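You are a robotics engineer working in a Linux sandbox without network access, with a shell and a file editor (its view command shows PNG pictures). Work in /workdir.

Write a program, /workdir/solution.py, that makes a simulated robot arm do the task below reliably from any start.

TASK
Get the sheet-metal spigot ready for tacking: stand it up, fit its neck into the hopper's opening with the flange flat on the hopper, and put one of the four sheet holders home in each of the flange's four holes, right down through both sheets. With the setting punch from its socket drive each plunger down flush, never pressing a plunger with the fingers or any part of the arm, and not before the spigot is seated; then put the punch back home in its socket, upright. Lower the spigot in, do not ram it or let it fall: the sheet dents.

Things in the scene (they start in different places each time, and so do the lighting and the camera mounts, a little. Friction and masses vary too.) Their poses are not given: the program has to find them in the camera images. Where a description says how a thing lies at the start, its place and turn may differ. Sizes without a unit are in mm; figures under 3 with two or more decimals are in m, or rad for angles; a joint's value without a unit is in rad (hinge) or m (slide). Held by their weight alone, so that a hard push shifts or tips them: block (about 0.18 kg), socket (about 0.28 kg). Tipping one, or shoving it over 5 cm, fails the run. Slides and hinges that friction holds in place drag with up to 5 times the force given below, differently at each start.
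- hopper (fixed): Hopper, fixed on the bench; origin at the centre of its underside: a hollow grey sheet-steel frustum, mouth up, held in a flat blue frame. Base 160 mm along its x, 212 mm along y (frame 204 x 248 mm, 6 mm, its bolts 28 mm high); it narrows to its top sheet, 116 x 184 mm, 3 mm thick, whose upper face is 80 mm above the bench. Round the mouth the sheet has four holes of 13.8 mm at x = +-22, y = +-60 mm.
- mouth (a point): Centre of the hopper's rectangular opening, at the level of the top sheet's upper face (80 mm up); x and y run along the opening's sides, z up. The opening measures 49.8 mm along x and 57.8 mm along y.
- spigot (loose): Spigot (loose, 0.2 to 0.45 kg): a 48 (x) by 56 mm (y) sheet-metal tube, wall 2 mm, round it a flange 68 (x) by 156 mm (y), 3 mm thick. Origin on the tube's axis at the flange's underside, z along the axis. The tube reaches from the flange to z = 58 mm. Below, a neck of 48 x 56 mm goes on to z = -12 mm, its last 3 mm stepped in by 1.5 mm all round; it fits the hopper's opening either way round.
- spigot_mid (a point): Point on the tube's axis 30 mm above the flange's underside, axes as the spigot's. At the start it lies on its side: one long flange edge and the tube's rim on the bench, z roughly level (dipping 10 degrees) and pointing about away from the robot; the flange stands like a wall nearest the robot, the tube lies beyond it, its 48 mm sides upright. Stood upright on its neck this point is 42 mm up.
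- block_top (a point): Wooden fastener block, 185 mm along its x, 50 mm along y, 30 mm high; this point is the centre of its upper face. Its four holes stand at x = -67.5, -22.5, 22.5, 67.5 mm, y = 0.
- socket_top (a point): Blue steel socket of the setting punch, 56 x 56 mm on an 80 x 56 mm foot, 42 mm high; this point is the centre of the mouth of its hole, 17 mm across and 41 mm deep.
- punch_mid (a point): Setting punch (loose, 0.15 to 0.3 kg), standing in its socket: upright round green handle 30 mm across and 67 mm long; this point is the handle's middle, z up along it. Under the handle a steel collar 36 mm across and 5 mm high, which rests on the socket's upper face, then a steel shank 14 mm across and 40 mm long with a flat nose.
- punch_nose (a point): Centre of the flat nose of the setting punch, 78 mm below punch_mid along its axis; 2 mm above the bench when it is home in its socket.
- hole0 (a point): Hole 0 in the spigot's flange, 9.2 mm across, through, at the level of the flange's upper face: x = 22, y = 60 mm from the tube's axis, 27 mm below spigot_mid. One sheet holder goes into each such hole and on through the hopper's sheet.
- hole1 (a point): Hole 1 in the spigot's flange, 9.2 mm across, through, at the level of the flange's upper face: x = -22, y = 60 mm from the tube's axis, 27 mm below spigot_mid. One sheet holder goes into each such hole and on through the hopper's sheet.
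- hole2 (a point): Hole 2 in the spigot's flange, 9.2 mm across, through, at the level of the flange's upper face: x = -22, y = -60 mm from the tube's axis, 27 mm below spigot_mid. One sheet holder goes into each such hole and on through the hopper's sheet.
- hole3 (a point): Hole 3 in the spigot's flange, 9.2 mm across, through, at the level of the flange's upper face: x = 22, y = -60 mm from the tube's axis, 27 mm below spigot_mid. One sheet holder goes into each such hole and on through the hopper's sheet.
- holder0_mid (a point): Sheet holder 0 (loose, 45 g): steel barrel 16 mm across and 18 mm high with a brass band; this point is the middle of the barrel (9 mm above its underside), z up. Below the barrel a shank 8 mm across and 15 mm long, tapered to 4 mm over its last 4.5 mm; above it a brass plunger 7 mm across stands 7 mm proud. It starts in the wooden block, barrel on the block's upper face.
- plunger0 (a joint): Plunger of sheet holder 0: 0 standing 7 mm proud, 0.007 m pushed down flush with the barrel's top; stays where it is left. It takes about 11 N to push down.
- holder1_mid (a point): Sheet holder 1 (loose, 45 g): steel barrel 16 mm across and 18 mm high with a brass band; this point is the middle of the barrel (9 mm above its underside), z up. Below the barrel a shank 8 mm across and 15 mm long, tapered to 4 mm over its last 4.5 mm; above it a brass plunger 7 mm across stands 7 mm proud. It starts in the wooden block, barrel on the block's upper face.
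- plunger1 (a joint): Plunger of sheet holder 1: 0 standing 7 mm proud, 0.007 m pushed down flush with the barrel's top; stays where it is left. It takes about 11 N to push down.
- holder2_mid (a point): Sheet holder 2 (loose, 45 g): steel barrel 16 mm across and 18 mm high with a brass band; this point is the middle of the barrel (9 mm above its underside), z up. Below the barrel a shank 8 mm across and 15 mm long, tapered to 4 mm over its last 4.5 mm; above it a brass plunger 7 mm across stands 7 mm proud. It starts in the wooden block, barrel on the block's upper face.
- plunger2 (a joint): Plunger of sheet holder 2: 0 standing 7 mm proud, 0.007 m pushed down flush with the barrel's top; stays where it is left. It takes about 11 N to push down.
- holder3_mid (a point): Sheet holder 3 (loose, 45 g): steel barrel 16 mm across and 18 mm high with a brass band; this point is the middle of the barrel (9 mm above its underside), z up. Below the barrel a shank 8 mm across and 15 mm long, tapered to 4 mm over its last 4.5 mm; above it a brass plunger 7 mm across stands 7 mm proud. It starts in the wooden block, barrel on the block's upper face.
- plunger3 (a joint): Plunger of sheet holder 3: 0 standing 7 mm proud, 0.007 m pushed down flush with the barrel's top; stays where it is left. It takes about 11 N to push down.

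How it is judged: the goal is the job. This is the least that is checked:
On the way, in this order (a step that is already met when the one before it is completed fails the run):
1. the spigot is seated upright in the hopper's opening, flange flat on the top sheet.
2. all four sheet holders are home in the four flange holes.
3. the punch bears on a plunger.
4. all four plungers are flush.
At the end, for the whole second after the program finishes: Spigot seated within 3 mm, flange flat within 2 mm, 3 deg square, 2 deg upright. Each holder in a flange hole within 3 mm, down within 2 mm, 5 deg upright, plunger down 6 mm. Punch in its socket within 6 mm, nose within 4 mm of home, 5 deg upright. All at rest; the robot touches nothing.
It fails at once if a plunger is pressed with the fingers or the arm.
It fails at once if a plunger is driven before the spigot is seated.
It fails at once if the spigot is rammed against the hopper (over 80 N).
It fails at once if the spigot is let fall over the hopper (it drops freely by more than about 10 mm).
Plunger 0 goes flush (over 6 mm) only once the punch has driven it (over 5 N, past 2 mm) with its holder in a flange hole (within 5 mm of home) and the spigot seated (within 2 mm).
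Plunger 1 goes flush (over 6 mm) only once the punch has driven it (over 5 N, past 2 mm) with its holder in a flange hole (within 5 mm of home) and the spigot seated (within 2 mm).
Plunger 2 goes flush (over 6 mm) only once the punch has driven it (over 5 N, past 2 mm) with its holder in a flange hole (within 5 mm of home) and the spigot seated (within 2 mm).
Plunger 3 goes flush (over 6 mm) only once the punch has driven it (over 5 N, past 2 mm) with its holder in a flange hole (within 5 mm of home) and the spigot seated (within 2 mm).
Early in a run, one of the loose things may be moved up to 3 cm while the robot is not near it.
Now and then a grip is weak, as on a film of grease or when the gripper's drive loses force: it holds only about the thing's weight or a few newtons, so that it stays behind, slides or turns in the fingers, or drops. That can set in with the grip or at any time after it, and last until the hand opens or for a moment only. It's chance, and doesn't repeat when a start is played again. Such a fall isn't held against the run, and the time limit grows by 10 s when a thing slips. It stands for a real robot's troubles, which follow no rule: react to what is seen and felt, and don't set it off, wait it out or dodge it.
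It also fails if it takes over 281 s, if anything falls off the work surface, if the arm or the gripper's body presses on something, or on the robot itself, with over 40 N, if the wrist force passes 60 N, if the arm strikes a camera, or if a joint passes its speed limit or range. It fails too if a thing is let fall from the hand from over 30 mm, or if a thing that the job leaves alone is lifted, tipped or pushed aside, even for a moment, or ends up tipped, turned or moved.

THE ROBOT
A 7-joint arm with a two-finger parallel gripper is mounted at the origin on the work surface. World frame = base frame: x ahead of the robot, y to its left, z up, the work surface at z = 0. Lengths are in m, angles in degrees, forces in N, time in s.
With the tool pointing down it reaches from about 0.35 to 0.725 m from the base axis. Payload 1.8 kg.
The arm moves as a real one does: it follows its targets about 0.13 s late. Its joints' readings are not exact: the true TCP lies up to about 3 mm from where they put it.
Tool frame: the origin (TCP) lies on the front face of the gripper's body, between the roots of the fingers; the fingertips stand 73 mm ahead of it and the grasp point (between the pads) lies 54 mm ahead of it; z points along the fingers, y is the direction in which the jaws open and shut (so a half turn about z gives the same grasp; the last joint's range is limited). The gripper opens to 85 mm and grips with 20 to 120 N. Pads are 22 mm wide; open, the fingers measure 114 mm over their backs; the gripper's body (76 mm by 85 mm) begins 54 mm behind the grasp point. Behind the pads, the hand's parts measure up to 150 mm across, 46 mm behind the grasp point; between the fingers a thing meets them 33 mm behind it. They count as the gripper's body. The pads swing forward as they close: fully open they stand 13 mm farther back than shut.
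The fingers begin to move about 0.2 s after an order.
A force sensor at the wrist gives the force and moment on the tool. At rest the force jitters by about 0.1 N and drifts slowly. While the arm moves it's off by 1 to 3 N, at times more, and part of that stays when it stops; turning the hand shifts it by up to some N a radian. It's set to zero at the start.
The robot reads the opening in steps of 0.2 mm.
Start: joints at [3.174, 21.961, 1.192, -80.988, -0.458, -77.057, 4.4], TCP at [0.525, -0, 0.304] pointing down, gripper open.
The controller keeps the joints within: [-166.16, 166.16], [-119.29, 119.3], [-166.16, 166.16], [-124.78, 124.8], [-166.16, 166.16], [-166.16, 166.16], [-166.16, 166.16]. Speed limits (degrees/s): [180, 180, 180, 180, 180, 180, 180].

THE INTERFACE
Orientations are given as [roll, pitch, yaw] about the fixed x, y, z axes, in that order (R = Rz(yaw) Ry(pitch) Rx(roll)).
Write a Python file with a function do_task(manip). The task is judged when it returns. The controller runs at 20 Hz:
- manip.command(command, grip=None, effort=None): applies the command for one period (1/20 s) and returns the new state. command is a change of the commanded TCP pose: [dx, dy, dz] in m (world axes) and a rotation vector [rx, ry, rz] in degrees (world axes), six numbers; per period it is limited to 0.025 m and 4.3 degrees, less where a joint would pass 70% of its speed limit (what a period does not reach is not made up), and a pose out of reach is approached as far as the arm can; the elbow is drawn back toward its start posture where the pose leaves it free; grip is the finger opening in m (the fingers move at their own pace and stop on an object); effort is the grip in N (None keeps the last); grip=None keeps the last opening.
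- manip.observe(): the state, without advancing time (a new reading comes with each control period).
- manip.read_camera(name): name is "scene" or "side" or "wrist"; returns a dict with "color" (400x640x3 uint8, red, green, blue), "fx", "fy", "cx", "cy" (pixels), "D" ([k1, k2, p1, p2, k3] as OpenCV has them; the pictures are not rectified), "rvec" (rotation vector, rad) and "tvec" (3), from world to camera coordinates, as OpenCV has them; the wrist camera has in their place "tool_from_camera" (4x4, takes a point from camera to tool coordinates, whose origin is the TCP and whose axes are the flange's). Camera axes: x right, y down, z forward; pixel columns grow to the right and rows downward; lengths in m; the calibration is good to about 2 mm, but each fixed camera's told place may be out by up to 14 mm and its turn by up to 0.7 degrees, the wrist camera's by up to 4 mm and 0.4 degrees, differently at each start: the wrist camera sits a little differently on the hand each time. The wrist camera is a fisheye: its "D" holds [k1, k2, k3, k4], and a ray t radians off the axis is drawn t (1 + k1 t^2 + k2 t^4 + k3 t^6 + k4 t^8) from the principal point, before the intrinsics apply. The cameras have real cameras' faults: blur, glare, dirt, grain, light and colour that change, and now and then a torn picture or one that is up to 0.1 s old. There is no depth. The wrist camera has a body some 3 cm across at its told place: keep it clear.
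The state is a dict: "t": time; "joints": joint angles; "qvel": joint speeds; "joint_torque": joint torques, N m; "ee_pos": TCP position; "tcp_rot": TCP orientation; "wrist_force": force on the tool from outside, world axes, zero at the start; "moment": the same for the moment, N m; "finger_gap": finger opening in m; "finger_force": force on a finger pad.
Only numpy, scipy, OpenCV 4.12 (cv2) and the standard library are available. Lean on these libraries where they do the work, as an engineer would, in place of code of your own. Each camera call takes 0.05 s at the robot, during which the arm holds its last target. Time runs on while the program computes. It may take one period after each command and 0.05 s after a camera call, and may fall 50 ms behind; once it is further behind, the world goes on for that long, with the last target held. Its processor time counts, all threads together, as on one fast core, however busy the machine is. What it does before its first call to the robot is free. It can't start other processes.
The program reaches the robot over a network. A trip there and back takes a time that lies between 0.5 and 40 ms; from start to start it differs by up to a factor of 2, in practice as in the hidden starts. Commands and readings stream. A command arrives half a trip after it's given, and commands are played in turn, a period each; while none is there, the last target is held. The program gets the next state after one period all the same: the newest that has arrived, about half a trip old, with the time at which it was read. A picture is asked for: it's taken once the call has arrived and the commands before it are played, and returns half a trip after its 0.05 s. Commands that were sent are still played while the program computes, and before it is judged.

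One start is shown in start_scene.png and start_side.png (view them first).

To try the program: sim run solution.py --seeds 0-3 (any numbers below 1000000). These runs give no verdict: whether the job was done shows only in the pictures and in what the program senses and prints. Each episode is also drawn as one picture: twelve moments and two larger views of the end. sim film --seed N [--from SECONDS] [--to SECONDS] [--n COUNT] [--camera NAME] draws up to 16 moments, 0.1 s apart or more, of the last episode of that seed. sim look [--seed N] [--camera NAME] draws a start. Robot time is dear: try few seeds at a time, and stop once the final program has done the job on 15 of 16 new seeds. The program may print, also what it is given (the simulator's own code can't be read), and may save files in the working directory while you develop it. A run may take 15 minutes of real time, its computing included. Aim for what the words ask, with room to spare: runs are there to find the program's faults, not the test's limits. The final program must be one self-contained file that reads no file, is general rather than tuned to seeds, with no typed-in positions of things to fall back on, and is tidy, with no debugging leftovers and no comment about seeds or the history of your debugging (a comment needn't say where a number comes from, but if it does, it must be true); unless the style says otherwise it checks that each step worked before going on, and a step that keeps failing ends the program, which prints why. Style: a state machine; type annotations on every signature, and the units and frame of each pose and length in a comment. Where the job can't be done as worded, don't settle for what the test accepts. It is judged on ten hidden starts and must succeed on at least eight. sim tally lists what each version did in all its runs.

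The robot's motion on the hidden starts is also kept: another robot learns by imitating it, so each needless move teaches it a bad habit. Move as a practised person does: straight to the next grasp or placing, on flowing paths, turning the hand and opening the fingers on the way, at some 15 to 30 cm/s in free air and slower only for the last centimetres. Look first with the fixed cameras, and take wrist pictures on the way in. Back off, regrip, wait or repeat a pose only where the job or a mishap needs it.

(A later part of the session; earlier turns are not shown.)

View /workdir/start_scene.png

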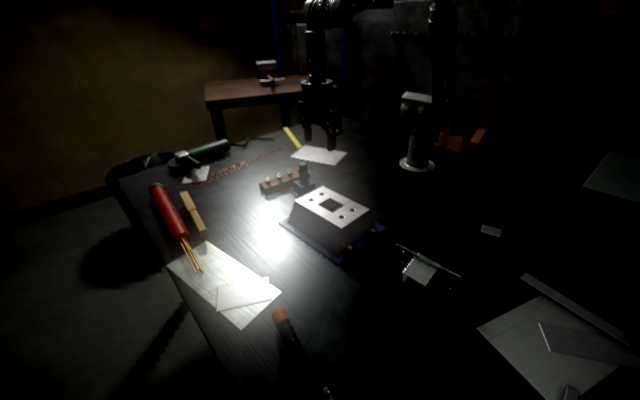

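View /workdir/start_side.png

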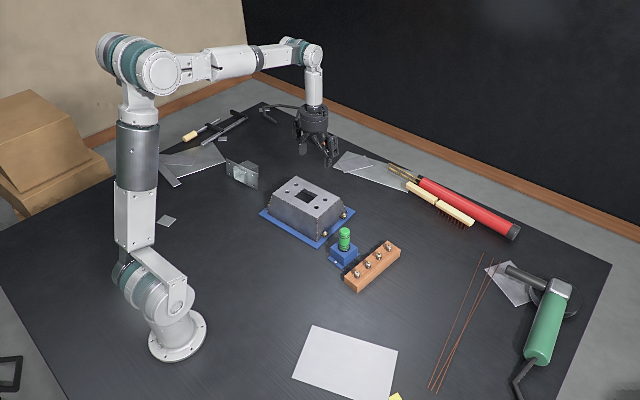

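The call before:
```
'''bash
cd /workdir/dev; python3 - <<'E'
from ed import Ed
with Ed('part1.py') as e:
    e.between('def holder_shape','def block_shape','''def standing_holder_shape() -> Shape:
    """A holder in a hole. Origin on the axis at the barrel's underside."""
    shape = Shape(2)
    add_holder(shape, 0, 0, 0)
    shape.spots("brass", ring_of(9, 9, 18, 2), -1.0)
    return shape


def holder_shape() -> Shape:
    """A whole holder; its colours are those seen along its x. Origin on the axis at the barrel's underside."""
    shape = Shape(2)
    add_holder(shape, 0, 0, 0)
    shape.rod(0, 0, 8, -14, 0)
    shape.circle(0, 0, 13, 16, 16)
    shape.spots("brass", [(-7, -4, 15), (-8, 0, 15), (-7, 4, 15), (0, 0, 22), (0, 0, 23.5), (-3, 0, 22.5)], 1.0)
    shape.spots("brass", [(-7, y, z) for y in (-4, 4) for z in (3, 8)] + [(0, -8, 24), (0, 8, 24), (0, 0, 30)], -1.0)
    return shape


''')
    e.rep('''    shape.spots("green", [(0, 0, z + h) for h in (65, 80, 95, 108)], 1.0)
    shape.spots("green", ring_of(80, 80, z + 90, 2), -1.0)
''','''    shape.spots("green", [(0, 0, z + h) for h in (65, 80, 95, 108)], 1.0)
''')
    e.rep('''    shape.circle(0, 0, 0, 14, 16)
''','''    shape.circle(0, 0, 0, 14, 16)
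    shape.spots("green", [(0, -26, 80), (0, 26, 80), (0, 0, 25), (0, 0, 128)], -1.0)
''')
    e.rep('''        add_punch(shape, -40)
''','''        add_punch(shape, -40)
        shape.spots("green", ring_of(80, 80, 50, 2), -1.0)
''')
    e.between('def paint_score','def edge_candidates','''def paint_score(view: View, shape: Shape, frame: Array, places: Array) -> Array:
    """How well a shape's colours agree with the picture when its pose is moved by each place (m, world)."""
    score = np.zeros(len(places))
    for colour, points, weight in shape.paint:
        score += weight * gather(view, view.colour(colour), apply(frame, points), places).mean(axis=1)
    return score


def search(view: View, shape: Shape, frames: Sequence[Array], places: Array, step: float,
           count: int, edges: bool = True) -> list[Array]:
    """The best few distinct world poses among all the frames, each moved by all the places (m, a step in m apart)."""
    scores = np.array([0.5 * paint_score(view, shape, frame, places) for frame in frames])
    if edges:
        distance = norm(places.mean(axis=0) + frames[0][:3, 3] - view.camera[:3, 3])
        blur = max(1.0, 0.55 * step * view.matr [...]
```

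NECK, HOLDER_SHANK, PUNCH_SHANK = 12 * MM, 15 * MM, 40 * MM     # m: lengths that go into a hole
BARREL, PLUNGER = 18 * MM, 7 * MM                               # m: heights
FINGERTIP = 19 * MM                                             # m ahead of the grasp point
SPIGOT_DIP = np.arctan2(10, 55)                                 # rad, when it rests on flange edge and rim
# the lying spigot's pose (m) over the point of the bench below its origin, tube along x
SPIGOT_LYING = pose((0, 0, (34 * np.cos(SPIGOT_DIP) + 3 * np.sin(SPIGOT_DIP)) * MM), about_y(np.pi / 2 + SPIGOT_DIP))
HALF_TURN = pose(rotation=about_z(np.pi))
ASKEW = freedom_of((10, 10, 6), (10, 10, 10))                   # a fallen thing may lean on something
NEAR_SPEED, LOOK_SPEED = 0.09, 0.04                             # m/s: last centimetres; as a picture is taken
PRESS_LIMIT = 56.0                                              # N at the wrist
ATTEMPTS = 4                                                    # failures of one state that end the program


@dataclass(frozen=True)
class Item:
    """A thing that the hand carries. Lengths in m; heights are along the thing's own z."""

    name: str
    shape: Shape
    marks: Shape        # what the wrist camera follows of it in the hand
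    width: float        # between the fingers
    effort: float       # N
    middle: float       # height at which it is gripped when it lies on its side
    slant_grip: float   # height of the grasp point for a grip at a slant, which stands it up
    slack: Array        # how it may move in a weak grip: freedom in the grasp frame


SPIGOT_ITEM = Item("spigot", SPIGOT, SPIGOT, 56 * MM, 90, 36 * MM, 36 * MM, freedom_of((5, 1, 5), (0.5, 8, 0.5)))
HOLDER_ITEM = Item("holder", HOLDER, BRASS, 16 * MM, 50, 9 * MM, 22 * MM, freedom_of((0.7, 0.3, 8), (0.1, 2, 0.1)))
PUNCH_ITEM = Item("punch", PUNCH, HANDLE, 30 * MM, 120, 75 * MM, 88 * MM, freedom_of((1.5, 0.5, 6), (0.2, 4, 0.1)))


def level(frame: Array, z: float) -> Array:
    """An upright pose with the place and yaw of a world pose, at a height (m)."""
    return pose((frame[0, 3], frame[1, 3], z), about_z(heading(frame)))


def lean(frame: Array) -> float:
    """Angle (rad) between a pose's z axis and the vertical."""
    return float(np.arccos(np.clip(frame[2, 2], -1, 1)))


def azimuth(frame: Array) -> float:
    """Direction (rad) in which a world pose lies from the base."""
    return float(np.arctan2(frame[1, 3], frame[0, 3]))


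def hand_of(view: View) -> Array:
    """Pose of the grasp point (m, world) when a wrist picture was taken."""
    return view.blockers[0][1]


def show(name: str, fit: Fit, ref: Array) -> None:
    print("   ", name, ((fit.frame - ref)[:3, 3] / MM).round(1), (turn_vector(fit.frame[:3, :3] @ ref[:3, :3].T) / DEG).round(1), "m%.2f n%d p%.2f" % (fit.match, fit.count, fit.paint))


class State(Enum):
    SURVEY = auto()
    PICK_SPIGOT = auto()
    STAND_SPIGOT = auto()
    REGRASP_SPIGOT = auto()
    SEAT_SPIGOT = auto()
    PICK_HOLDER = auto()
    SET_HOLDER = auto()
    PICK_PUNCH = auto()
    DRIVE_PLUNGER = auto()
    STOW_PUNCH = auto()
    WITHDRAW = auto()
    DONE = auto()
    # only after a mishap
    FIND_SPIGOT = auto()
    FIND_HOLDER = auto()
    FIND_PUNCH = auto()
    MOVE_FALLEN = auto()
    RAISE_FALLEN = auto()


class Job:
    """The state machine. Each state is the method of the same name, which returns the next state."""

    def __init__(self, manip: Any) -> None:
        self.arm = Arm(manip)
        # world poses (m) of the frames that the shapes are drawn in
        self.hopper = self.spigot = self.block = self.socket = pose()
        self.hopper_from_afar = pose()              # as the fixed camera saw it
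        self.spigot_start = pose()                  # the bench is known to be bare around it
        self.fallen = pose()                        # of the item that was lost, or where it was lost
        self.camera = "side"                        # the fixed camera in use
        self.camera_placed = False                  # whether the wrist camera's place has been corrected
        self.item = SPIGOT_ITEM                     # what is being worked with
        self.holding = False
        self.held = pose()                          # the item's pose in the grasp frame, m
        self.seen_as = pose()                       # where the camera puts the held item, in the item's frame, m
        self.rise = 0.0                             # m to go straight up before the hand is free to leave
        self.slot = 0                               # hole of the block that the present holder comes from
        self.in_block = [0, 1, 2, 3]                # holes of the block that have their holder
        self.to_fill = [2, 3, 1, 0]                 # holes of the flange that have none yet
        self.to_drive = [3, 0, 1, 2]                # holes whose plunger stands proud
        self.punch_home = True

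    def run(self) -> None:
        state, failures, mishap = State.SURVEY, Counter(), None
        while state is not State.DONE:
            print("%.1f" % self.arm.state["t"], state.name)
            try:
                if mishap is None:
                    state = getattr(self, state.name.lower())()
                else:
                    state, mishap = self.recover(state, mishap), None
            except Mishap as error:
                print(f"{state.name}: {error}")
                mishap = error
                failures[state] += 1
                if failures[state] >= ATTEMPTS:
                    print(f"Giving up: {state.name} failed {ATTEMPTS} times, last because {error}.")
                    return
        print("Done: spigot seated, four holders set, punch home.")

    def recover(self, state: State, mishap: Mishap) -> State:
        """Gets the hand out of trouble and returns the state to go on with."""
        arm = self.arm
        if state is State.SURVEY:
            self.camera = "scene" if self.camera == "side" else "side"
            return state
        self.fallen = arm.trail[0] if isinstance(mishap, Dropped) or not self.holding else self.fallen
        if isinstance(mishap, Dropped):
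            self.holding = False
            arm.brake()
        else:
            if not self.holding:
                arm.open(min(WIDE_OPEN, self.item.width + 22 * MM), self.item.width + 5 * MM)
            arm.move(shifted(arm.trail[0], 15 * MM * UP), NEAR_SPEED)
        self.rise = 0.0 if isinstance(mishap, Dropped) else 25 * MM
        if self.holding:
            return state
        return State[f"FIND_{self.item.name.upper()}"]

    # ------------------------------------------------------------ moving

    def hole(self, index: int) -> Array:
        """World pose (m) of a hole in the flange's upper face."""
        return self.spigot @ pose(FLANGE_HOLES[index])

    def things(self) -> list[Placed]:
        """What stands on the bench, without the load."""
        things = [(HOPPER, self.hopper), (block_shape(self.in_block), self.block),
                  (SOCKET_WITH_PUNCH if self.punch_home else SOCKET, self.socket)]
        things += [(STANDING_HOLDER, self.hole(index)) for index in range(4) if index not in self.to_fill]
        return things if self.holding and self.item is SPIGOT_ITEM else things + [(SPIGOT, self.spigot)]

    def others(self, margin: float) -> Relief:
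        """Relief, with a margin (m), of all things but the spigot while that is being worked with."""
        return Relief([thing for thing in self.things() if thing[0] is not self.item.shape], margin)

    def placing(self, frame: Array, height: float = 0.0) -> Array:
        """The hand's pose that holds the load a height (m) above a world pose."""
        return shifted(frame, height * UP) @ np.linalg.inv(self.held)

    def facing(self, position: Array, yaw: float) -> Array:
        """Upright world pose (m) for a round load, turned so that the hand that holds it has a yaw (rad)."""
        return pose(position, about_z(yaw - coordinates(self.placing(pose(position)))[3]))

    def working_yaw(self) -> float:
        """Yaw (rad) of the hand at which the jaws open along the tube's side, not toward it."""
        return heading(self.hopper) - np.pi / 2

    def travel(self, goal: Array, enter: Array = UP, gap: Optional[float] = None, run_in: float = 14 * MM,
               yaw_share: float = 1.0) -> None:
        """One flowing move to a hand pose (world): up and clear, over whatever is in the way, then in against
        `enter` (unit vector, world), straight for the last `run_in` (m). The fingers go to a gap (m) on the way."""
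        arm, rise = self.arm, self.rise
        clear, near = shifted(arm.goal, rise * UP), shifted(goal, run_in * enter)
        cloud = hand_cloud(max(arm.grip[0], gap or 0, arm.gap))
        if self.holding:
            cloud = np.vstack([cloud, apply(self.held, cloud_of(self.item.shape))])

        def set_fingers(distance: float) -> None:
            if gap is not None and distance >= 2 * rise:
                arm.open(gap)

        self.rise = 0.0
        arc = arc_path(clear, near, Relief(self.things()), cloud, UP * (rise > 0), enter, yaw_share)
        arm.follow(line_path(arm.goal, clear, 0.15), arc, line_path(near, goal, NEAR_SPEED),
                   end_speed=LOOK_SPEED, midway=set_fingers)

    def reach(self, grasp: Array, straight: float, enter: Array = UP, end_speed: float = 0.0) -> None:
        """From the looking pose to a grasp (world), coming in against `enter` for the last `straight` (m)."""
        arm, near = self.arm, shifted(grasp, straight * enter)
        if norm((arm.goal - arm.hand)[:3, 3]) > 12 * MM:
            arm.settle(3 * MM)
        curve = line_path(arm.goal, near, 0.14)
        share = np.linspace(0, 1, len(curve))
        sideways = (near - arm.goal)[:3, 3] - enter * (enter @ (near - arm.goal)[:3, 3])
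        curve[:, :3] += np.outer(share * share * (3 - 2 * share) - share, sideways)
        curve[:, 6] = 0.14 / (1 + norm(sideways) / (25 * MM))
        arm.follow(curve, line_path(near, grasp, 0.12), end_speed=end_speed)

    def clearest(self, grasps: Sequence[Array], gap: float, relief: Relief) -> Array:
        """The first of some hand poses (world) that stays clear at an opening (m), or else the clearest."""
        cloud = hand_cloud(gap)
        return grasps[int(np.argmax([min(relief.clearance(cloud, grasp), 0.0) for grasp in grasps]))]

    def upright_grasp(self, point: Array, gap: float, obstacles: Sequence[Placed]) -> Array:
        """The upright hand at a point (m, world), turned no more than it takes to clear some things at a gap (m)."""
        grasps = [hand_pose(point, self.working_yaw() + extra * DEG) for extra in (0, 15, -15, 30, -30, 45, 60, 75, 90)]
        return self.clearest(grasps, gap, Relief(obstacles, 12 * MM))

    # ------------------------------------------------------------ looking and gripping

    def sight(self, name: str, shape: Shape, guess: Array, radius: float, swing: float, least: float,
              view: Optional[View] = None, freedom: Array = ON_BENCH) -> Array:
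        """World pose of a thing within a radius (m) and a swing (rad) of a guess, from the wrist camera."""
        for attempt in range(3):
            if view is None or attempt:
                view = self.arm.wrist_view()
            if self.holding:
                view.blockers.append((self.item.shape, hand_of(view) @ self.held))
            fit = locate(view, shape, guess, radius, swing, freedom)
            show(name, fit, guess)
            if fit.merit >= least:
                return fit.frame
            self.arm.settle(1 * MM)
        raise Mishap(f"the {name} is not seen where it should be")

    def camera_error(self) -> Array:
        """What to add (m, world) to a place seen by the fixed camera."""
        return (self.hopper - self.hopper_from_afar)[:3, 3] * (1, 1, 0)

    def review_bench(self, radius: float) -> None:
        """Looks for block and socket afresh with the fixed camera, within a radius (m) of where they were."""
        view, error = self.arm.fixed_view(self.camera), self.camera_error()
        block = locate(view, block_shape(self.in_block), shifted(self.block, -error), radius, 15 * DEG, ON_BENCH_FAR)
        socket = locate(view, SOCKET_WITH_PUNCH, shifted(self.socket, -error), radius, 15 * DEG, ON_BENCH_FAR)
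        show("block afar", block, shifted(self.block, -error)); show("socket afar", socket, shifted(self.socket, -error))
        if block.merit > 0.55:
            self.block = level(shifted(block.frame, error), BLOCK_Z)
        if socket.merit > 0.75:
            self.socket = level(shifted(socket.frame, error), SOCKET_Z)

    def take(self, frame: Array) -> None:
        """Closes on the item at a world pose and notes how it sits in the hand."""
        arm, item = self.arm, self.item
        arm.close(item.width, item.effort)
        view = arm.wrist_view()
        hand = hand_of(view)
        # Closing centres the item and squares it up with the jaws.
        held = np.linalg.inv(hand) @ frame
        axis = held[:3, 2] * (1, 0, 1) / norm(held[::2, 2][:2])
        across = np.array([0, -1.0 if held[1, 1] < 0 or item is not SPIGOT_ITEM else 1.0, 0])
        middle = apply(held, item.middle * UP) * (1, 0, 1)
        held = pose(middle - item.middle * axis, np.c_[np.cross(across, axis), across, axis])
        fit = refine(view, item.marks, hand @ held, freedom_of((4, 4, 4 if item is SPIGOT_ITEM else 1), (0.4, 0.4, 0.4)),
                     blurs=(6, 3.5, 2, 1))
        show("taken", fit, hand @ held)
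        offset = apply(np.linalg.inv(hand) @ fit.frame, item.middle * UP) - middle
        if fit.merit > 0.45 and item is not SPIGOT_ITEM:
            held[0, 3] += offset[0] / 2
        elif fit.merit > 0.45 and lean(frame) < 1 * DEG:
            held[0, 3] += offset[0]
            if not self.camera_placed:
                # The tube is midway between the fingers and stands on the bench: that places the wrist camera.
                arm.camera_shift, self.camera_placed = -offset * (0, 1, 1), True
                view.camera = shifted(view.camera, hand[:3, :3] @ arm.camera_shift)
                print("    camera", arm.camera_shift / MM)
        self.holding, self.held = True, held
        fit = refine(view, item.marks, hand @ held, item.slack, hand[:3, :3], (3.5, 2, 1))
        show("ref", fit, hand @ held)
        trusted = fit.merit > 0.45 and item is not SPIGOT_ITEM
        self.seen_as = np.linalg.inv(hand @ held) @ fit.frame if trusted else pose()

    def track_load(self, view: View) -> float:
        """Checks how the load sits in the hand and takes note if it has slipped; returns by how much (m)."""
        item, hand = self.item, hand_of(view)
        expected = hand @ self.held @ self.seen_as
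        fit = refine(view, item.marks, expected, item.slack, hand[:3, :3], (3.5, 2, 1))
        show("load", fit, expected)
        if fit.merit < 0.45 or self.slip(expected, fit.frame) > 1.5 * MM:
            widest = min(72 * DEG, 9 * item.slack[4])
            frames = [pose(rotation=turn(hand[:3, 1] * pitch)) @ shifted(expected, -hand[:3, 3])
                      for pitch in np.arange(-widest, widest + 0.01, 6 * DEG)]
            reach_x = min(15 * MM, 4 * item.slack[0])
            places = [hand[:3, 3] + x * hand[:3, 0] - z * UP for x in np.arange(-reach_x, reach_x, 2 * MM)
                      for z in np.arange(-20, 40, 2) * MM]
            starts = search(view, item.marks, frames, np.array(places), 3 * MM, 3)
            other = best_of(refine(view, item.marks, start, item.slack, hand[:3, :3], (6, 3.5, 2, 1)) for start in starts)
            show("wide", other, expected)
            fit = other if other.merit > fit.merit + 0.05 else fit
        slip = self.slip(expected, fit.frame)
        if fit.merit < 0.4 or slip < 1.5 * MM:
            return 0.0
        self.held = np.linalg.inv(hand) @ fit.frame @ np.linalg.inv(self.seen_as)
        print("    SLIP", slip / MM)
        return slip

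    def slip(self, before: Array, after: Array) -> float:
        """The most that the item's origin or its middle has moved (m) between two poses."""
        points = np.array([0 * UP, self.item.middle * UP])
        return float(np.linalg.norm(apply(after, points) - apply(before, points), axis=1).max())

    def release(self, gap: float, rise: float) -> None:
        """Opens to a gap (m) and lets go; the hand is free to leave after a rise (m)."""
        self.arm.open(gap, min(self.item.width + 5 * MM, gap - 1 * MM))
        self.holding, self.rise = False, rise

    def insert(self, frame: Array, depth: float, force: float, speed: float, play: float) -> None:
        """Lowers (m/s) the load into a hole until it rests, with a force (N), at a world pose.

        Its leading end goes in by a depth (m) and finds the hole if it is off by less than the play (m).
        If it lands on the rim, it is lifted a little and tried again round about.
        """
        arm = self.arm
        tries = [(0, 0), (1, 0), (-1, 0), (0, 1), (0, -1), (1, 1), (-1, -1), (1, -1), (-1, 1), (2, 0), (-2, 0)]
        for index, (x, y) in enumerate(tries):
            home = self.placing(frame)
            home = shifted(home, about_z(coordinates(home)[3]) @ (x, y, 0) * 1.3 * play)
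            above = shifted(home, (depth + (3 if index else 5) * MM) * UP)
            if index:
                arm.move(shifted(arm.goal, (above - arm.goal)[2, 3] * UP), NEAR_SPEED)
            arm.move(above, 0.06, speed)
            felt = arm.lower(home[2, 3] + depth + 1 * MM, home[2, 3] - 5 * MM, force, speed, 0.6 * play)
            print("    insert", index, felt, (arm.hand - home)[:3, 3] / MM)
            self.track_load(arm.wrist_view(np.inf))
            load = arm.hand @ self.held
            if load[2, 3] - frame[2, 3] < 4.5 * MM and lean(load) < 12 * DEG:
                return
        raise Mishap(f"the {self.item.name} does not go into its hole")

    def set_down(self, frame: Array) -> None:
        """Lowers the load from just above a world pose until it, or a fingertip, meets the bench."""
        height = self.placing(frame)[2, 3]
        felt = self.arm.lower(height + 4 * MM, height - 10 * MM, 3.5, 0.03, 10 * MM)
        print("    set down", felt, (self.arm.hand @ self.held)[:3, 3] / MM, self.arm.state["joints"].round())

    def bare_spot(self, frame: Array, cloud: Array) -> Array:
        """A world pose moved round the base, away from the hopper, until a cloud (m, own frame) is clear."""
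        relief = Relief([(HOPPER, self.hopper)], 20 * MM)
        for moved in yawed(frame, np.arange(0, 30) * DEG * np.sign(azimuth(self.spigot_start) - azimuth(self.hopper))):
            if relief.clearance(cloud, moved) > -1 * MM:
                break
        return moved

    # ------------------------------------------------------------ the states of an untroubled run

    def survey(self) -> State:
        """Finds everything with a fixed camera and ties that camera to the arm by way of the hopper."""
        view = self.arm.fixed_view(self.camera)
        hopper = find_by_colour(view, HOPPER, MOUTH_Z, np.pi, 14 * MM)
        block = find_by_colour(view, block_shape(self.in_block), BLOCK_Z, np.pi, 12 * MM)
        socket = find_by_colour(view, SOCKET_WITH_PUNCH, SOCKET_Z, np.pi / 2, 10 * MM)
        places = within_reach(0, 6 * MM)
        for fit, radius in ((hopper, 0.16), (block, 0.11), (socket, 0.09)):
            places = places[np.linalg.norm(places[:, :2] - fit.frame[:2, 3], axis=1) > radius]
        starts = search(view, SPIGOT, yawed(SPIGOT_LYING, np.arange(-60, 71, 8) * DEG), places, 6 * MM, 6)
        spigot = best_of(refine(view, SPIGOT, start, ON_BENCH_FAR, blurs=(1.5, 1.0)) for start in starts)
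        for name, fit, least in (("hopper", hopper, 0.65), ("block", block, 0.5), ("socket", socket, 0.7),
                                 ("spigot", spigot, 0.55)):
            show(name + " first", fit, pose())
            if fit.merit < least:
                raise Mishap(f"the {name} is not seen by the {self.camera} camera")
        self.hopper = self.hopper_from_afar = level(hopper.frame, MOUTH_Z)
        close = locate(self.arm.wrist_view(), HOPPER, hopper.frame, 35 * MM, 3 * DEG)
        show("hopper start", close, self.hopper)
        if close.match > 0.6 and close.count > 30:
            self.hopper = level(close.frame, MOUTH_Z)
        self.block = level(shifted(block.frame, self.camera_error()), BLOCK_Z)
        self.socket = level(shifted(socket.frame, self.camera_error()), SOCKET_Z)
        self.spigot = self.spigot_start = shifted(spigot.frame, self.camera_error())
        return State.PICK_SPIGOT

    def slant_grasp(self, height: float, enter: Array) -> Array:
        """Grasp (world) on the lying spigot's tube, or a height (m) before it along `enter`.

        The hand leans over the rim as far as the arm's reach allows, since it has to turn the other way next.
        """
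        point = apply(self.spigot, (-7 * MM, 0, SPIGOT_ITEM.slant_grip)) + height * enter
        most = np.clip(lean(self.spigot) - 70 * DEG, 0, 31 * DEG)
        hands = [hand_pose(point, heading(self.spigot), pitch) for pitch in np.linspace(most, 0, 16)]
        return next((hand for hand in hands if stretch(hand) < STRETCHED), hands[-1])

    def pick_spigot(self) -> State:
        """Takes the lying spigot by its tube."""
        enter = about_z(heading(self.spigot)) @ about_y(10 * DEG) @ UP
        self.travel(self.slant_grasp(85 * MM, enter), enter, WIDE_OPEN)
        flat = abs(lean(self.spigot) - lean(SPIGOT_LYING)) < 4 * DEG
        seen = self.sight("spigot lying", SPIGOT, self.spigot, 45 * MM, 12 * DEG, 0.36, self.arm.wrist_view(0.03),
                          ON_BENCH if flat else ASKEW)
        self.spigot = level(seen, 0) @ SPIGOT_LYING if flat else seen
        self.reach(self.slant_grasp(0, enter), 35 * MM, enter)
        self.take(self.spigot)
        self.rise = 5 * MM
        return State.STAND_SPIGOT

    def stand_spigot(self) -> State:
        """Stands the spigot on its neck where it lay.

        That leaves the hand nearly level, which the arm cannot do at the hopper. Pointing the hand across the
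        arm keeps the wrist out of its singular posture.
        """
        arm = self.arm
        upright = pose((*arm.goal[:2, 3], NECK), about_z(azimuth(arm.goal) - 85 * DEG))
        upright = self.bare_spot(upright, ring_of(110, 160, -12, 12) * MM)

        def stand() -> Array:
            """As upright as the hand can hold it over the bench; the last few degrees it rocks by itself."""
            short = max(0.0, wrap(np.arctan2(self.held[0, 2], -self.held[2, 2]) - 77 * DEG))
            return shifted(upright, 22 * MM * np.sin(short) * UP) @ pose(rotation=about_y(short))

        self.travel(self.placing(stand(), 12 * MM), run_in=10 * MM, yaw_share=0.7)
        for _ in range(2):
            if self.track_load(arm.wrist_view(np.inf)) < 4 * MM:
                break
            self.rise = 10 * MM
            self.travel(self.placing(stand(), 12 * MM))
        self.set_down(shifted(arm.goal @ self.held, -12 * MM * UP))
        self.spigot = level(arm.hand @ self.held, NECK)
        self.release(WIDE_OPEN, 0.0)
        # The open hand swings upright round the tube.
        path = line_path(arm.goal, self.top_grasp(), CRUISE)
        outward = -from_coordinates(path[len(path) // 2, :6])[:3, 2]
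        path[:, :3] += np.outer(np.sin(np.linspace(0, np.pi, len(path))), 12 * MM * outward)
        path[-4:, 6] = 0.15
        arm.follow(path)
        return State.REGRASP_SPIGOT

    def top_grasp(self) -> Array:
        """Grasp (world) on the standing spigot's tube, along its axis."""
        return self.spigot @ pose(36 * MM * UP, DOWN)

    def regrasp_spigot(self) -> State:
        """Grips the standing spigot from above."""
        on_bench = self.spigot[2, 3] < NECK + 4 * MM and lean(self.spigot) < 4 * DEG
        seen = self.sight("spigot standing", SPIGOT, self.spigot, 12 * MM, 6 * DEG, 0.4, self.arm.wrist_view(0.03),
                          ON_BENCH if on_bench else ASKEW)
        self.spigot = level(seen, NECK) if on_bench else seen
        if norm((self.top_grasp() - self.arm.goal)[:3, 3]) > 6 * MM:
            self.reach(self.top_grasp(), 0.0, self.spigot[:3, 2])
        self.arm.settle(3 * MM)
        self.take(self.spigot)
        self.rise = 10 * MM if on_bench else 20 * MM
        return State.SEAT_SPIGOT

    def seat_spigot(self) -> State:
        """Carries the upright spigot to the hopper and lowers its neck into the mouth."""
        arm = self.arm
        self.travel(self.placing(self.hopper, 45 * MM))
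        view = arm.wrist_view(0.03)
        self.track_load(view)
        self.hopper = level(self.sight("hopper", HOPPER, self.hopper, 30 * MM, 3 * DEG, 0.55, view), MOUTH_Z)
        self.reach(self.placing(self.hopper, 23 * MM), 8 * MM, end_speed=0.015)
        view = arm.wrist_view(0.008)
        self.track_load(view)
        self.hopper = level(self.sight("hopper", HOPPER, self.hopper, 4 * MM, 0, 0.55, view), MOUTH_Z)
        self.insert(self.hopper, NECK, 7, 0.02, 0.9 * MM)
        self.spigot = level(arm.hand @ self.held, MOUTH_Z)
        self.release(0.076, 35 * MM)
        return self.check_seated()

    def check_seated(self) -> State:
        """Makes sure that the released spigot sits flat in the mouth."""
        seen = self.sight("spigot seated", SPIGOT, self.spigot, 4 * MM, 0, 0.33, freedom=freedom_of((3, 3, 6), (3, 3, 1)))
        if abs(seen[2, 3] - MOUTH_Z) > 4.5 * MM or lean(seen) > 3.5 * DEG:
            raise Mishap("the spigot does not sit flat on the hopper")
        self.review_bench(45 * MM)
        return State.PICK_HOLDER

    def pick_holder(self) -> State:
        """Takes the next holder from the block by its barrel."""
        self.item, self.slot, gap = HOLDER_ITEM, self.in_block[0], 32 * MM
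        offset = pose(BLOCK_HOLES[self.slot])
        grip = (FINGERTIP + 4 * MM) * UP
        grasp = self.upright_grasp(apply(self.block @ offset, grip), gap,
                                   [(HOPPER, self.hopper), (SOCKET_WITH_PUNCH, self.socket)])
        self.travel(backed(grasp, 50 * MM), gap=gap)
        self.block = level(self.sight("block", block_shape(self.in_block), self.block, 45 * MM, 12 * DEG, 0.45), BLOCK_Z)
        self.reach(pose(apply(self.block @ offset, grip), grasp[:3, :3]), 25 * MM)
        self.arm.settle(1.5 * MM)
        self.in_block.remove(self.slot)
        self.take(self.block @ offset)
        self.rise = HOLDER_SHANK - 2 * MM
        return State.SET_HOLDER

    def set_holder(self) -> State:
        """Puts the holder home in the next hole of the flange."""
        arm, index, yaw = self.arm, self.to_fill[0], self.working_yaw()
        if -self.held[2, 2] < np.cos(20 * DEG):     # held at a slant: the hand has to lean away from the tube
            index = max(self.to_fill, key=FLANGE_HOLES[:, 1].item)
            yaw += 0 if FLANGE_HOLES[index, 1] > 0 else np.pi
        self.travel(self.placing(self.facing(self.hole(index)[:3, 3], yaw), 34 * MM), yaw_share=0.8)
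        view = arm.wrist_view()
        self.track_load(view)
        self.spigot = level(self.sight("flange", SPIGOT, self.spigot, 7 * MM, 0, 0.3, view), MOUTH_Z)
        self.insert(self.facing(self.hole(index)[:3, 3], yaw), HOLDER_SHANK, 6, 0.03, 2 * MM)
        self.release(30 * MM, 24 * MM)
        if not self.holder_home(arm.wrist_view(), index):
            raise Mishap("the holder is not home in its hole")
        return self.holder_done(index)

    def holder_home(self, view: View, index: int) -> bool:
        """Whether a picture shows a holder right down in a hole of the flange."""
        hole = self.hole(index)
        fit = refine(view, BRASS, hole, freedom_of((1.5, 1.5, 3), (0.1, 0.1, 0.1)), blurs=(3.5, 2, 1))
        show("home", fit, hole)
        return fit.merit > 0.4 and norm((fit.frame - hole)[:2, 3]) < 3 * MM and fit.frame[2, 3] < hole[2, 3] + 4 * MM

    def holder_done(self, index: int) -> State:
        self.to_fill.remove(index)
        return State.PICK_HOLDER if self.to_fill else State.PICK_PUNCH

    def pick_punch(self) -> State:
        """Takes the punch by the upper part of its handle."""
        self.item, gap, grip = PUNCH_ITEM, 52 * MM, 46 * MM * UP
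        grasp = self.upright_grasp(apply(self.socket, grip), gap, [(HOPPER, self.hopper), (SPIGOT, self.spigot)])
        self.travel(backed(grasp, 72 * MM), gap=gap)
        self.socket = level(self.sight("punch", SOCKET_WITH_PUNCH, self.socket, 45 * MM, 12 * DEG, 0.6), SOCKET_Z)
        self.reach(pose(apply(self.socket, grip), grasp[:3, :3]), 46 * MM)
        self.arm.settle(1.2 * MM)
        self.take(shifted(self.socket, -PUNCH_SHANK * UP))
        self.punch_home, self.rise = False, PUNCH_SHANK
        return State.DRIVE_PLUNGER

    def drive_plunger(self) -> State:
        """Drives the next plunger flush. If the punch slips in the hand, it is put back and gripped afresh."""
        arm, index = self.arm, self.to_drive[0]
        barrel = self.facing(apply(self.hole(index), BARREL * UP), self.working_yaw())
        self.travel(self.placing(barrel, PLUNGER + 7 * MM), run_in=6 * MM)
        if self.track_load(arm.wrist_view(np.inf)) > 3.5 * MM:
            return State.STOW_PUNCH
        flush = self.press(self.placing(barrel)[2, 3])
        self.rise = (arm.hand - arm.goal)[2, 3] + 3 * MM
        if not flush:
            if self.track_load(arm.wrist_view(np.inf)) > 2 * MM:
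                return State.STOW_PUNCH
            raise Mishap("the plunger did not go flush")
        self.to_drive.remove(index)
        return State.DRIVE_PLUNGER if self.to_drive else State.STOW_PUNCH

    def press(self, flush: float) -> bool:
        """Pushes down until the nose stops on the barrel, expected at a height (m) of the grasp point.

        A plunger slides under a steady force; the barrel shows as a stop with the force rising beyond that.
        """
        arm = self.arm
        arm.settle(2.5 * MM)
        rest, trace, stalled = arm.force, [], 0
        while stalled < 12:
            height = arm.hand[2, 3] - flush
            if height > PLUNGER + 3 * MM and norm(arm.force - rest) < 2:
                rest += 0.4 * (arm.force - rest)
            felt = arm.force - rest
            if felt[2] > 3:
                trace.append((height, felt[2]))
            stroke = trace[0][0] - height if trace else 0.0
            if height < -4 * MM or stroke > PLUNGER + 2.5 * MM:
                print("    press fail", " ".join("%.1f:%.0f" % (z / MM, f) for z, f in trace))
                return False
            sliding = [force for z, force in trace if height + 0.8 * MM < z < height + 2.5 * MM]
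            if height < 3 * MM and sliding and felt[2] > max(sliding) + 7:
                break
            at_limit = norm(arm.force) > PRESS_LIMIT - 2
            stalled = stalled + 1 if at_limit else 0
            speed = 0.0 if at_limit else float(np.interp(norm(arm.force), (25, 48), (0.022, 0.005)))
            arm.step(shifted(arm.goal, (*(0.05 * MM * beyond(felt[:2], 1.5)), -speed * PERIOD)))
        print("    pressed %.1f stroke %.1f slide %.0f" % (height / MM, stroke / MM, max(sliding + [0])), felt)
        return stroke > PLUNGER - 0.8 * MM or height < 1.5 * MM

    def stow_punch(self) -> State:
        """Puts the punch back into its socket."""
        arm = self.arm

        def home() -> Array:
            return self.facing(apply(self.socket, -PUNCH_SHANK * UP), yaw)

        yaw = coordinates(self.upright_grasp(apply(self.socket, 46 * MM * UP), 52 * MM,
                                             [(HOPPER, self.hopper), (SPIGOT, self.spigot)]))[3]
        self.travel(self.placing(home(), PUNCH_SHANK + 24 * MM), yaw_share=0.8)
        view = arm.wrist_view(0.01)
        self.track_load(view)
        self.socket = level(self.sight("socket", SOCKET, self.socket, 10 * MM, 3 * DEG, 0.4, view), SOCKET_Z)
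        self.insert(home(), PUNCH_SHANK, 5, 0.045, 1.4 * MM)
        self.release(52 * MM, 48 * MM)
        home_now = self.sight("punch home", HANDLE, home(), 3 * MM, 0, 0.45, freedom=freedom_of((2, 2, 4), (1, 1, 0.1)))
        if home_now[2, 3] > home()[2, 3] + 8 * MM:
            raise Mishap("the punch is not home in its socket")
        self.punch_home = True
        return State.PICK_PUNCH if self.to_drive else State.WITHDRAW

    def withdraw(self) -> State:
        """Lifts the open hand clear of the punch."""
        self.arm.move(shifted(self.arm.goal, (self.rise + 20 * MM) * UP))
        self.arm.settle(3 * MM)
        return State.DONE

    # ------------------------------------------------------------ the states after a mishap

    def overviews(self) -> Iterator[View]:
        """Wrist pictures from well above the place where the item was lost, then from round about it."""
        lost = self.fallen[:2, 3]
        yaw = azimuth(self.fallen) if self.item is SPIGOT_ITEM else self.working_yaw()
        for x, y in ((-0.03, 0), (0.1, 0), (-0.17, 0), (-0.03, 0.16), (-0.03, -0.16)):
            place = lost + (about_z(yaw) @ (x, y, 0))[:2]
            place *= np.clip(norm(place), 0.38, 0.69) / norm(place)
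            self.travel(hand_pose((*place, 0.21), yaw), gap=WIDE_OPEN, run_in=2 * MM)
            self.arm.settle(3 * MM)
            yield self.arm.wrist_view()

    def resting_places(self, view: View, step: float) -> Array:
        """A grid (m, world, a step in m apart) over the surfaces in view that a thing can lie on."""
        places = disc(hand_of(view)[:3, 3] * (1, 1, 0), 0.3, step)
        supports = [(HOPPER, self.hopper)] + ([] if self.item is SPIGOT_ITEM else [(block_shape([]), self.block)])
        places[:, 2] = Relief(supports, 0.0).below(places)
        return places[view.shows(places + 10 * MM * UP)]

    def find_spigot(self) -> State:
        """Finds the lost spigot, standing, lying or leaning, and takes up the job from there."""
        half, whole = np.arange(0, 180, 10) * DEG, np.arange(0, 360, 10) * DEG
        frames = (yawed(SPIGOT_LYING, whole) + yawed(pose(NECK * UP), half) + yawed(pose(), [heading(self.hopper)])
                  + yawed(pose(26 * MM * UP, about_y(50 * DEG)), whole)
                  + yawed(pose(18 * MM * UP, turn((14 * DEG, 0, 0))), whole))
        self.spigot = pose(self.fallen[:3, 3] * (1, 1, 0))
        for view in self.overviews():
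            starts = search(view, SPIGOT, frames, self.resting_places(view, 6 * MM), 6 * MM, 10)
            fit = best_of(refine(view, SPIGOT, start, 2 * ASKEW, blurs=(6, 6, 3.5, 2, 1)) for start in starts)
            show("found spigot", fit, pose())
            if fit.merit > 0.42 and fit.count > 100:
                break
        else:
            raise Mishap("the spigot is nowhere to be seen")
        self.spigot = self.fallen = fit.frame
        if lean(self.spigot) < 35 * DEG:
            if abs(wrap(heading(self.spigot) - azimuth(self.spigot) + 20 * DEG)) > np.pi / 2:
                self.spigot = self.spigot @ HALF_TURN
            if norm((self.spigot - self.hopper)[:3, 3]) < 3.5 * MM and lean(self.spigot) < 2 * DEG:
                self.spigot = level(self.spigot, MOUTH_Z)
                if abs(wrap(heading(self.spigot) - heading(self.hopper))) > np.pi / 2:
                    self.spigot = self.spigot @ HALF_TURN
                return self.check_seated()
            self.travel(backed(self.top_grasp(), 55 * MM), self.spigot[:3, 2], WIDE_OPEN)
            return State.REGRASP_SPIGOT
        if abs(self.spigot[2, 1]) > np.sin(25 * DEG) or lean(self.spigot) > 125 * DEG:
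            raise Mishap("the spigot lies in a way that the hand cannot stand it up from")
        if self.spigot[2, 0] > 0:
            self.spigot = self.fallen = self.spigot @ HALF_TURN
        grasp = self.slant_grasp(0, UP)
        easy = (abs(wrap(heading(self.spigot) - azimuth(self.spigot) + 30 * DEG)) < 55 * DEG and self.spigot[1, 3] > 0.15
                and self.others(8 * MM).clearance(hand_cloud(WIDE_OPEN), grasp) > 0)
        return State.PICK_SPIGOT if easy else State.MOVE_FALLEN

    def find_lying(self, view: View, least: float) -> bool:
        """Looks for the round item lying on its side, with at least some merit, and notes its pose."""
        item = self.item
        lying = pose(item.width / 2 * UP, about_y(np.pi / 2)) @ pose(-item.middle * UP)
        places = self.resting_places(view, 3 * MM)
        colour = cv2.dilate(view.colour(item.shape.paint[0][0]).astype(np.float32), np.ones((25, 25), np.uint8))
        places = places[gather(view, colour, item.width / 2 * UP[None], places)[:, 0] > 0.4]
        for _, frame in self.things():
            if _ is STANDING_HOLDER:
                places = places[np.linalg.norm(places[:, :2] - frame[:2, 3], axis=1) > 14 * MM]
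        if len(places) == 0:
            return False
        starts = search(view, item.shape, yawed(lying, np.arange(0, 360, 12) * DEG), places, 3 * MM, 8)
        fit = best_of(refine(view, item.shape, start, freedom_of((5, 5, 2), (3, 3, 10)), blurs=(3.5, 2, 1)) for start in starts)
        show("found lying", fit, pose())
        if fit.merit < least or fit.paint < 0.35:
            return False
        self.fallen = fit.frame
        return True

    def find_holder(self) -> State:
        """Finds the lost holder: still in the block, in a hole of the flange after all, or lying somewhere."""
        if self.slot in self.in_block:
            self.review_bench(60 * MM)
            return State.PICK_HOLDER
        for view in self.overviews():
            slot = self.block @ pose(BLOCK_HOLES[self.slot])
            fit = refine(view, STANDING_HOLDER, slot, freedom_of((3, 3, 2), (0.1, 0.1, 0.1)), blurs=(3.5, 2, 1))
            show("in block", fit, slot)
            if fit.count > 40 and fit.match > 0.3 and fit.paint > -0.5:
                self.in_block.insert(0, self.slot)
                return State.PICK_HOLDER
            for index in self.to_fill:
                if self.holder_home(view, index):
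                    return self.holder_done(index)
            if self.find_lying(view, 0.5):
                return State.MOVE_FALLEN
        raise Mishap("the holder is nowhere to be seen")

    def find_punch(self) -> State:
        """Finds the lost punch: in its socket or lying somewhere."""
        if self.punch_home:
            self.review_bench(60 * MM)
            return State.PICK_PUNCH
        for view in self.overviews():
            fit = locate(view, SOCKET_WITH_PUNCH, self.socket, 10 * MM, 3 * DEG)
            show("in socket", fit, self.socket)
            if fit.match > 0.4 and fit.paint > 1.0:
                self.punch_home = True
                return State.PICK_PUNCH if self.to_drive else State.WITHDRAW
            if self.find_lying(view, 0.5):
                return State.MOVE_FALLEN
        raise Mishap("the punch is nowhere to be seen")

    def take_fallen(self, grasp_at: Callable[[Array], Array], gap: float) -> None:
        """Takes the fallen item with the grasp (world) that suits its pose, opening the fingers to a gap (m)."""
        arm, item = self.arm, self.item
        self.travel(shifted(grasp_at(self.fallen), (item.width + 30 * MM) * UP), gap=gap)
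        self.fallen = self.sight("fallen " + item.name, item.shape, self.fallen, 15 * MM, 12 * DEG, 0.36,
                                 freedom=ASKEW if item is SPIGOT_ITEM else freedom_of((10, 10, 1), (2, 2, 10)))
        grasp = grasp_at(self.fallen)
        if item is SPIGOT_ITEM:
            self.reach(grasp, 45 * MM)
        else:
            # The fingertips feel for the surface, then close just above it.
            self.reach(shifted(grasp, 10 * MM * UP), item.width / 2, end_speed=0.02)
            touched = arm.lower(grasp[2, 3] + 4 * MM, grasp[2, 3] - 5 * MM, 3, 0.02, 1.5 * MM)
            print("    touched", touched, (arm.hand - grasp)[:3, 3] / MM)
            if touched:
                arm.move(shifted(arm.goal, ((arm.hand - arm.goal)[2, 3] + 1.5 * MM + pad_setback(gap)) * UP), NEAR_SPEED)
                for _ in range(5):
                    arm.step(arm.goal)
        self.take(self.fallen)
        self.rise = 10 * MM

    def move_fallen(self) -> State:
        """Takes the lying item straight from above and lays it where there is room to stand it up."""
        arm, item = self.arm, self.item
        gap = WIDE_OPEN if item is SPIGOT_ITEM else item.width + 18 * MM

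        def grasp_at(frame: Array) -> Array:
            point = apply(frame, item.middle * UP) + max(5 * MM, FINGERTIP + 1.5 * MM - item.width / 2) * UP
            yaw = np.arctan2(frame[1, 2], frame[0, 2])
            yaw = azimuth(frame) - 30 * DEG + wrap(yaw - azimuth(frame) + 30 * DEG, np.pi)
            grasps = [hand_pose(point, option) for option in (yaw, yaw + np.pi)
                      if abs(wrap(option - azimuth(frame))) < 150 * DEG]
            return self.clearest(grasps, gap, self.others(3 * MM))

        if not self.holding:
            self.take_fallen(grasp_at, gap)
        lying = SPIGOT_LYING if item is SPIGOT_ITEM else pose(item.width / 2 * UP, about_y(np.pi / 2))
        spot = pose(rotation=about_z(azimuth(self.spigot_start))) @ pose((0.47 - item.middle, 0, 0), about_z(-30 * DEG))
        spot = self.bare_spot(spot, (ring_of(300, 160, 0, 12) + (110, 0, 0)) * MM) @ lying
        if self.placing(spot)[2, 2] > 0:    # a round thing has no upper side: turn it so that the hand is above
            spot = spot @ HALF_TURN
        self.travel(self.placing(spot, 12 * MM))
        self.track_load(arm.wrist_view(np.inf))
        self.set_down(spot)
        self.fallen = level(arm.hand @ self.held if abs((arm.hand @ self.held)[2, 0]) > 0 else spot, 0)
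        self.fallen = pose((*self.fallen[:2, 3], spot[2, 3]), spot[:3, :3])
        self.release(gap, item.width)
        if item is SPIGOT_ITEM:
            self.spigot = self.fallen
            return State.PICK_SPIGOT
        return State.RAISE_FALLEN

    def raise_fallen(self) -> State:
        """Takes the round item at a slant over its top end, so that it hangs upright at the opposite slant."""
        item = self.item

        def grasp_at(frame: Array) -> Array:
            point = apply(frame, item.slant_grip * UP)
            point[2] = (FINGERTIP + 11 * MM) * np.sqrt(0.5) + 1.5 * MM      # the pad's lower corner clears the bench
            return hand_pose(point, np.arctan2(frame[1, 2], frame[0, 2]), 45 * DEG)

        self.take_fallen(grasp_at, item.width + 18 * MM)
        self.rise = 25 * MM
        return State.SET_HOLDER if item is HOLDER_ITEM else State.STOW_PUNCH


def do_task(manip: Any) -> None:
    Job(manip).run()
E
python3 - <<'E'
from ed import Ed
with Ed('part1.py') as e: e.rep("Iterable, Optional","Iterable, Iterator, Optional")
with Ed('part2.py') as e:
    e.between("    def clearance(","def line_path",'''    def below(self, points: Array) -> Array:
        """Height (m) of what lies at the places of world points (m)."""
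        column, row = np.rint((points[:, :2] - self.CORNER) / self.CELL).astype(int).T
        return self.heights[np.clip(row, 0, self.SIZE[0] - 1), np.clip(column, 0, self.SIZE[1] - 1)]

    def clearance(self, cloud: Array, frame: Array) -> float:
        """Least height (m) of a cloud of points (m, own frame) at a world pose over what lies below it."""
        points = apply(frame, cloud)
        return float((points[:, 2] - self.below(points)).min())


''')
    e.rep('''    def sideways_error''','''    def brake(self) -> None:
        """Brings an interrupted movement to a smooth stop, without going any lower."""
        stride = coordinates(self.trail[-1]) - coordinates(self.trail[-2])
        stride[2] = max(stride[2], 0.0)
        for share in (0.8, 0.6, 0.4, 0.2):
            self.step(from_coordinates(coordinates(self.goal) + share * stride))
        self.speed = 0.0

    def sideways_error''')
with Ed('part3.py') as e:
    e.rep("held[:3, 2] * (1, 0, 1) / norm(held[::2, 2][:2])","held[:3, 2] * (1, 0, 1) / np.hypot(held[0, 2], held[2, 2])")
    e.rep('''        self.fallen = level(arm.hand @ self.held if abs((arm.hand @ self.held)[2, 0]) > 0 else spot, 0)
        self.fallen = pose((*self.fallen[:2, 3], spot[2, 3]), spot[:3, :3])
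''','''        self.fallen = pose((*(arm.hand @ self.held)[:2, 3], spot[2, 3]), about_z(wrap(np.arctan2(spot[1, 2], spot[0, 2]))) @ lying[:3, :3])
''')
    e.rep("self.to_drive = [3, 0, 1, 2] ","self.to_drive = [3, 2, 1, 0] ")
with Ed('rec.py') as e: pass
E
cd ..; dev/go.sh 0-3
```

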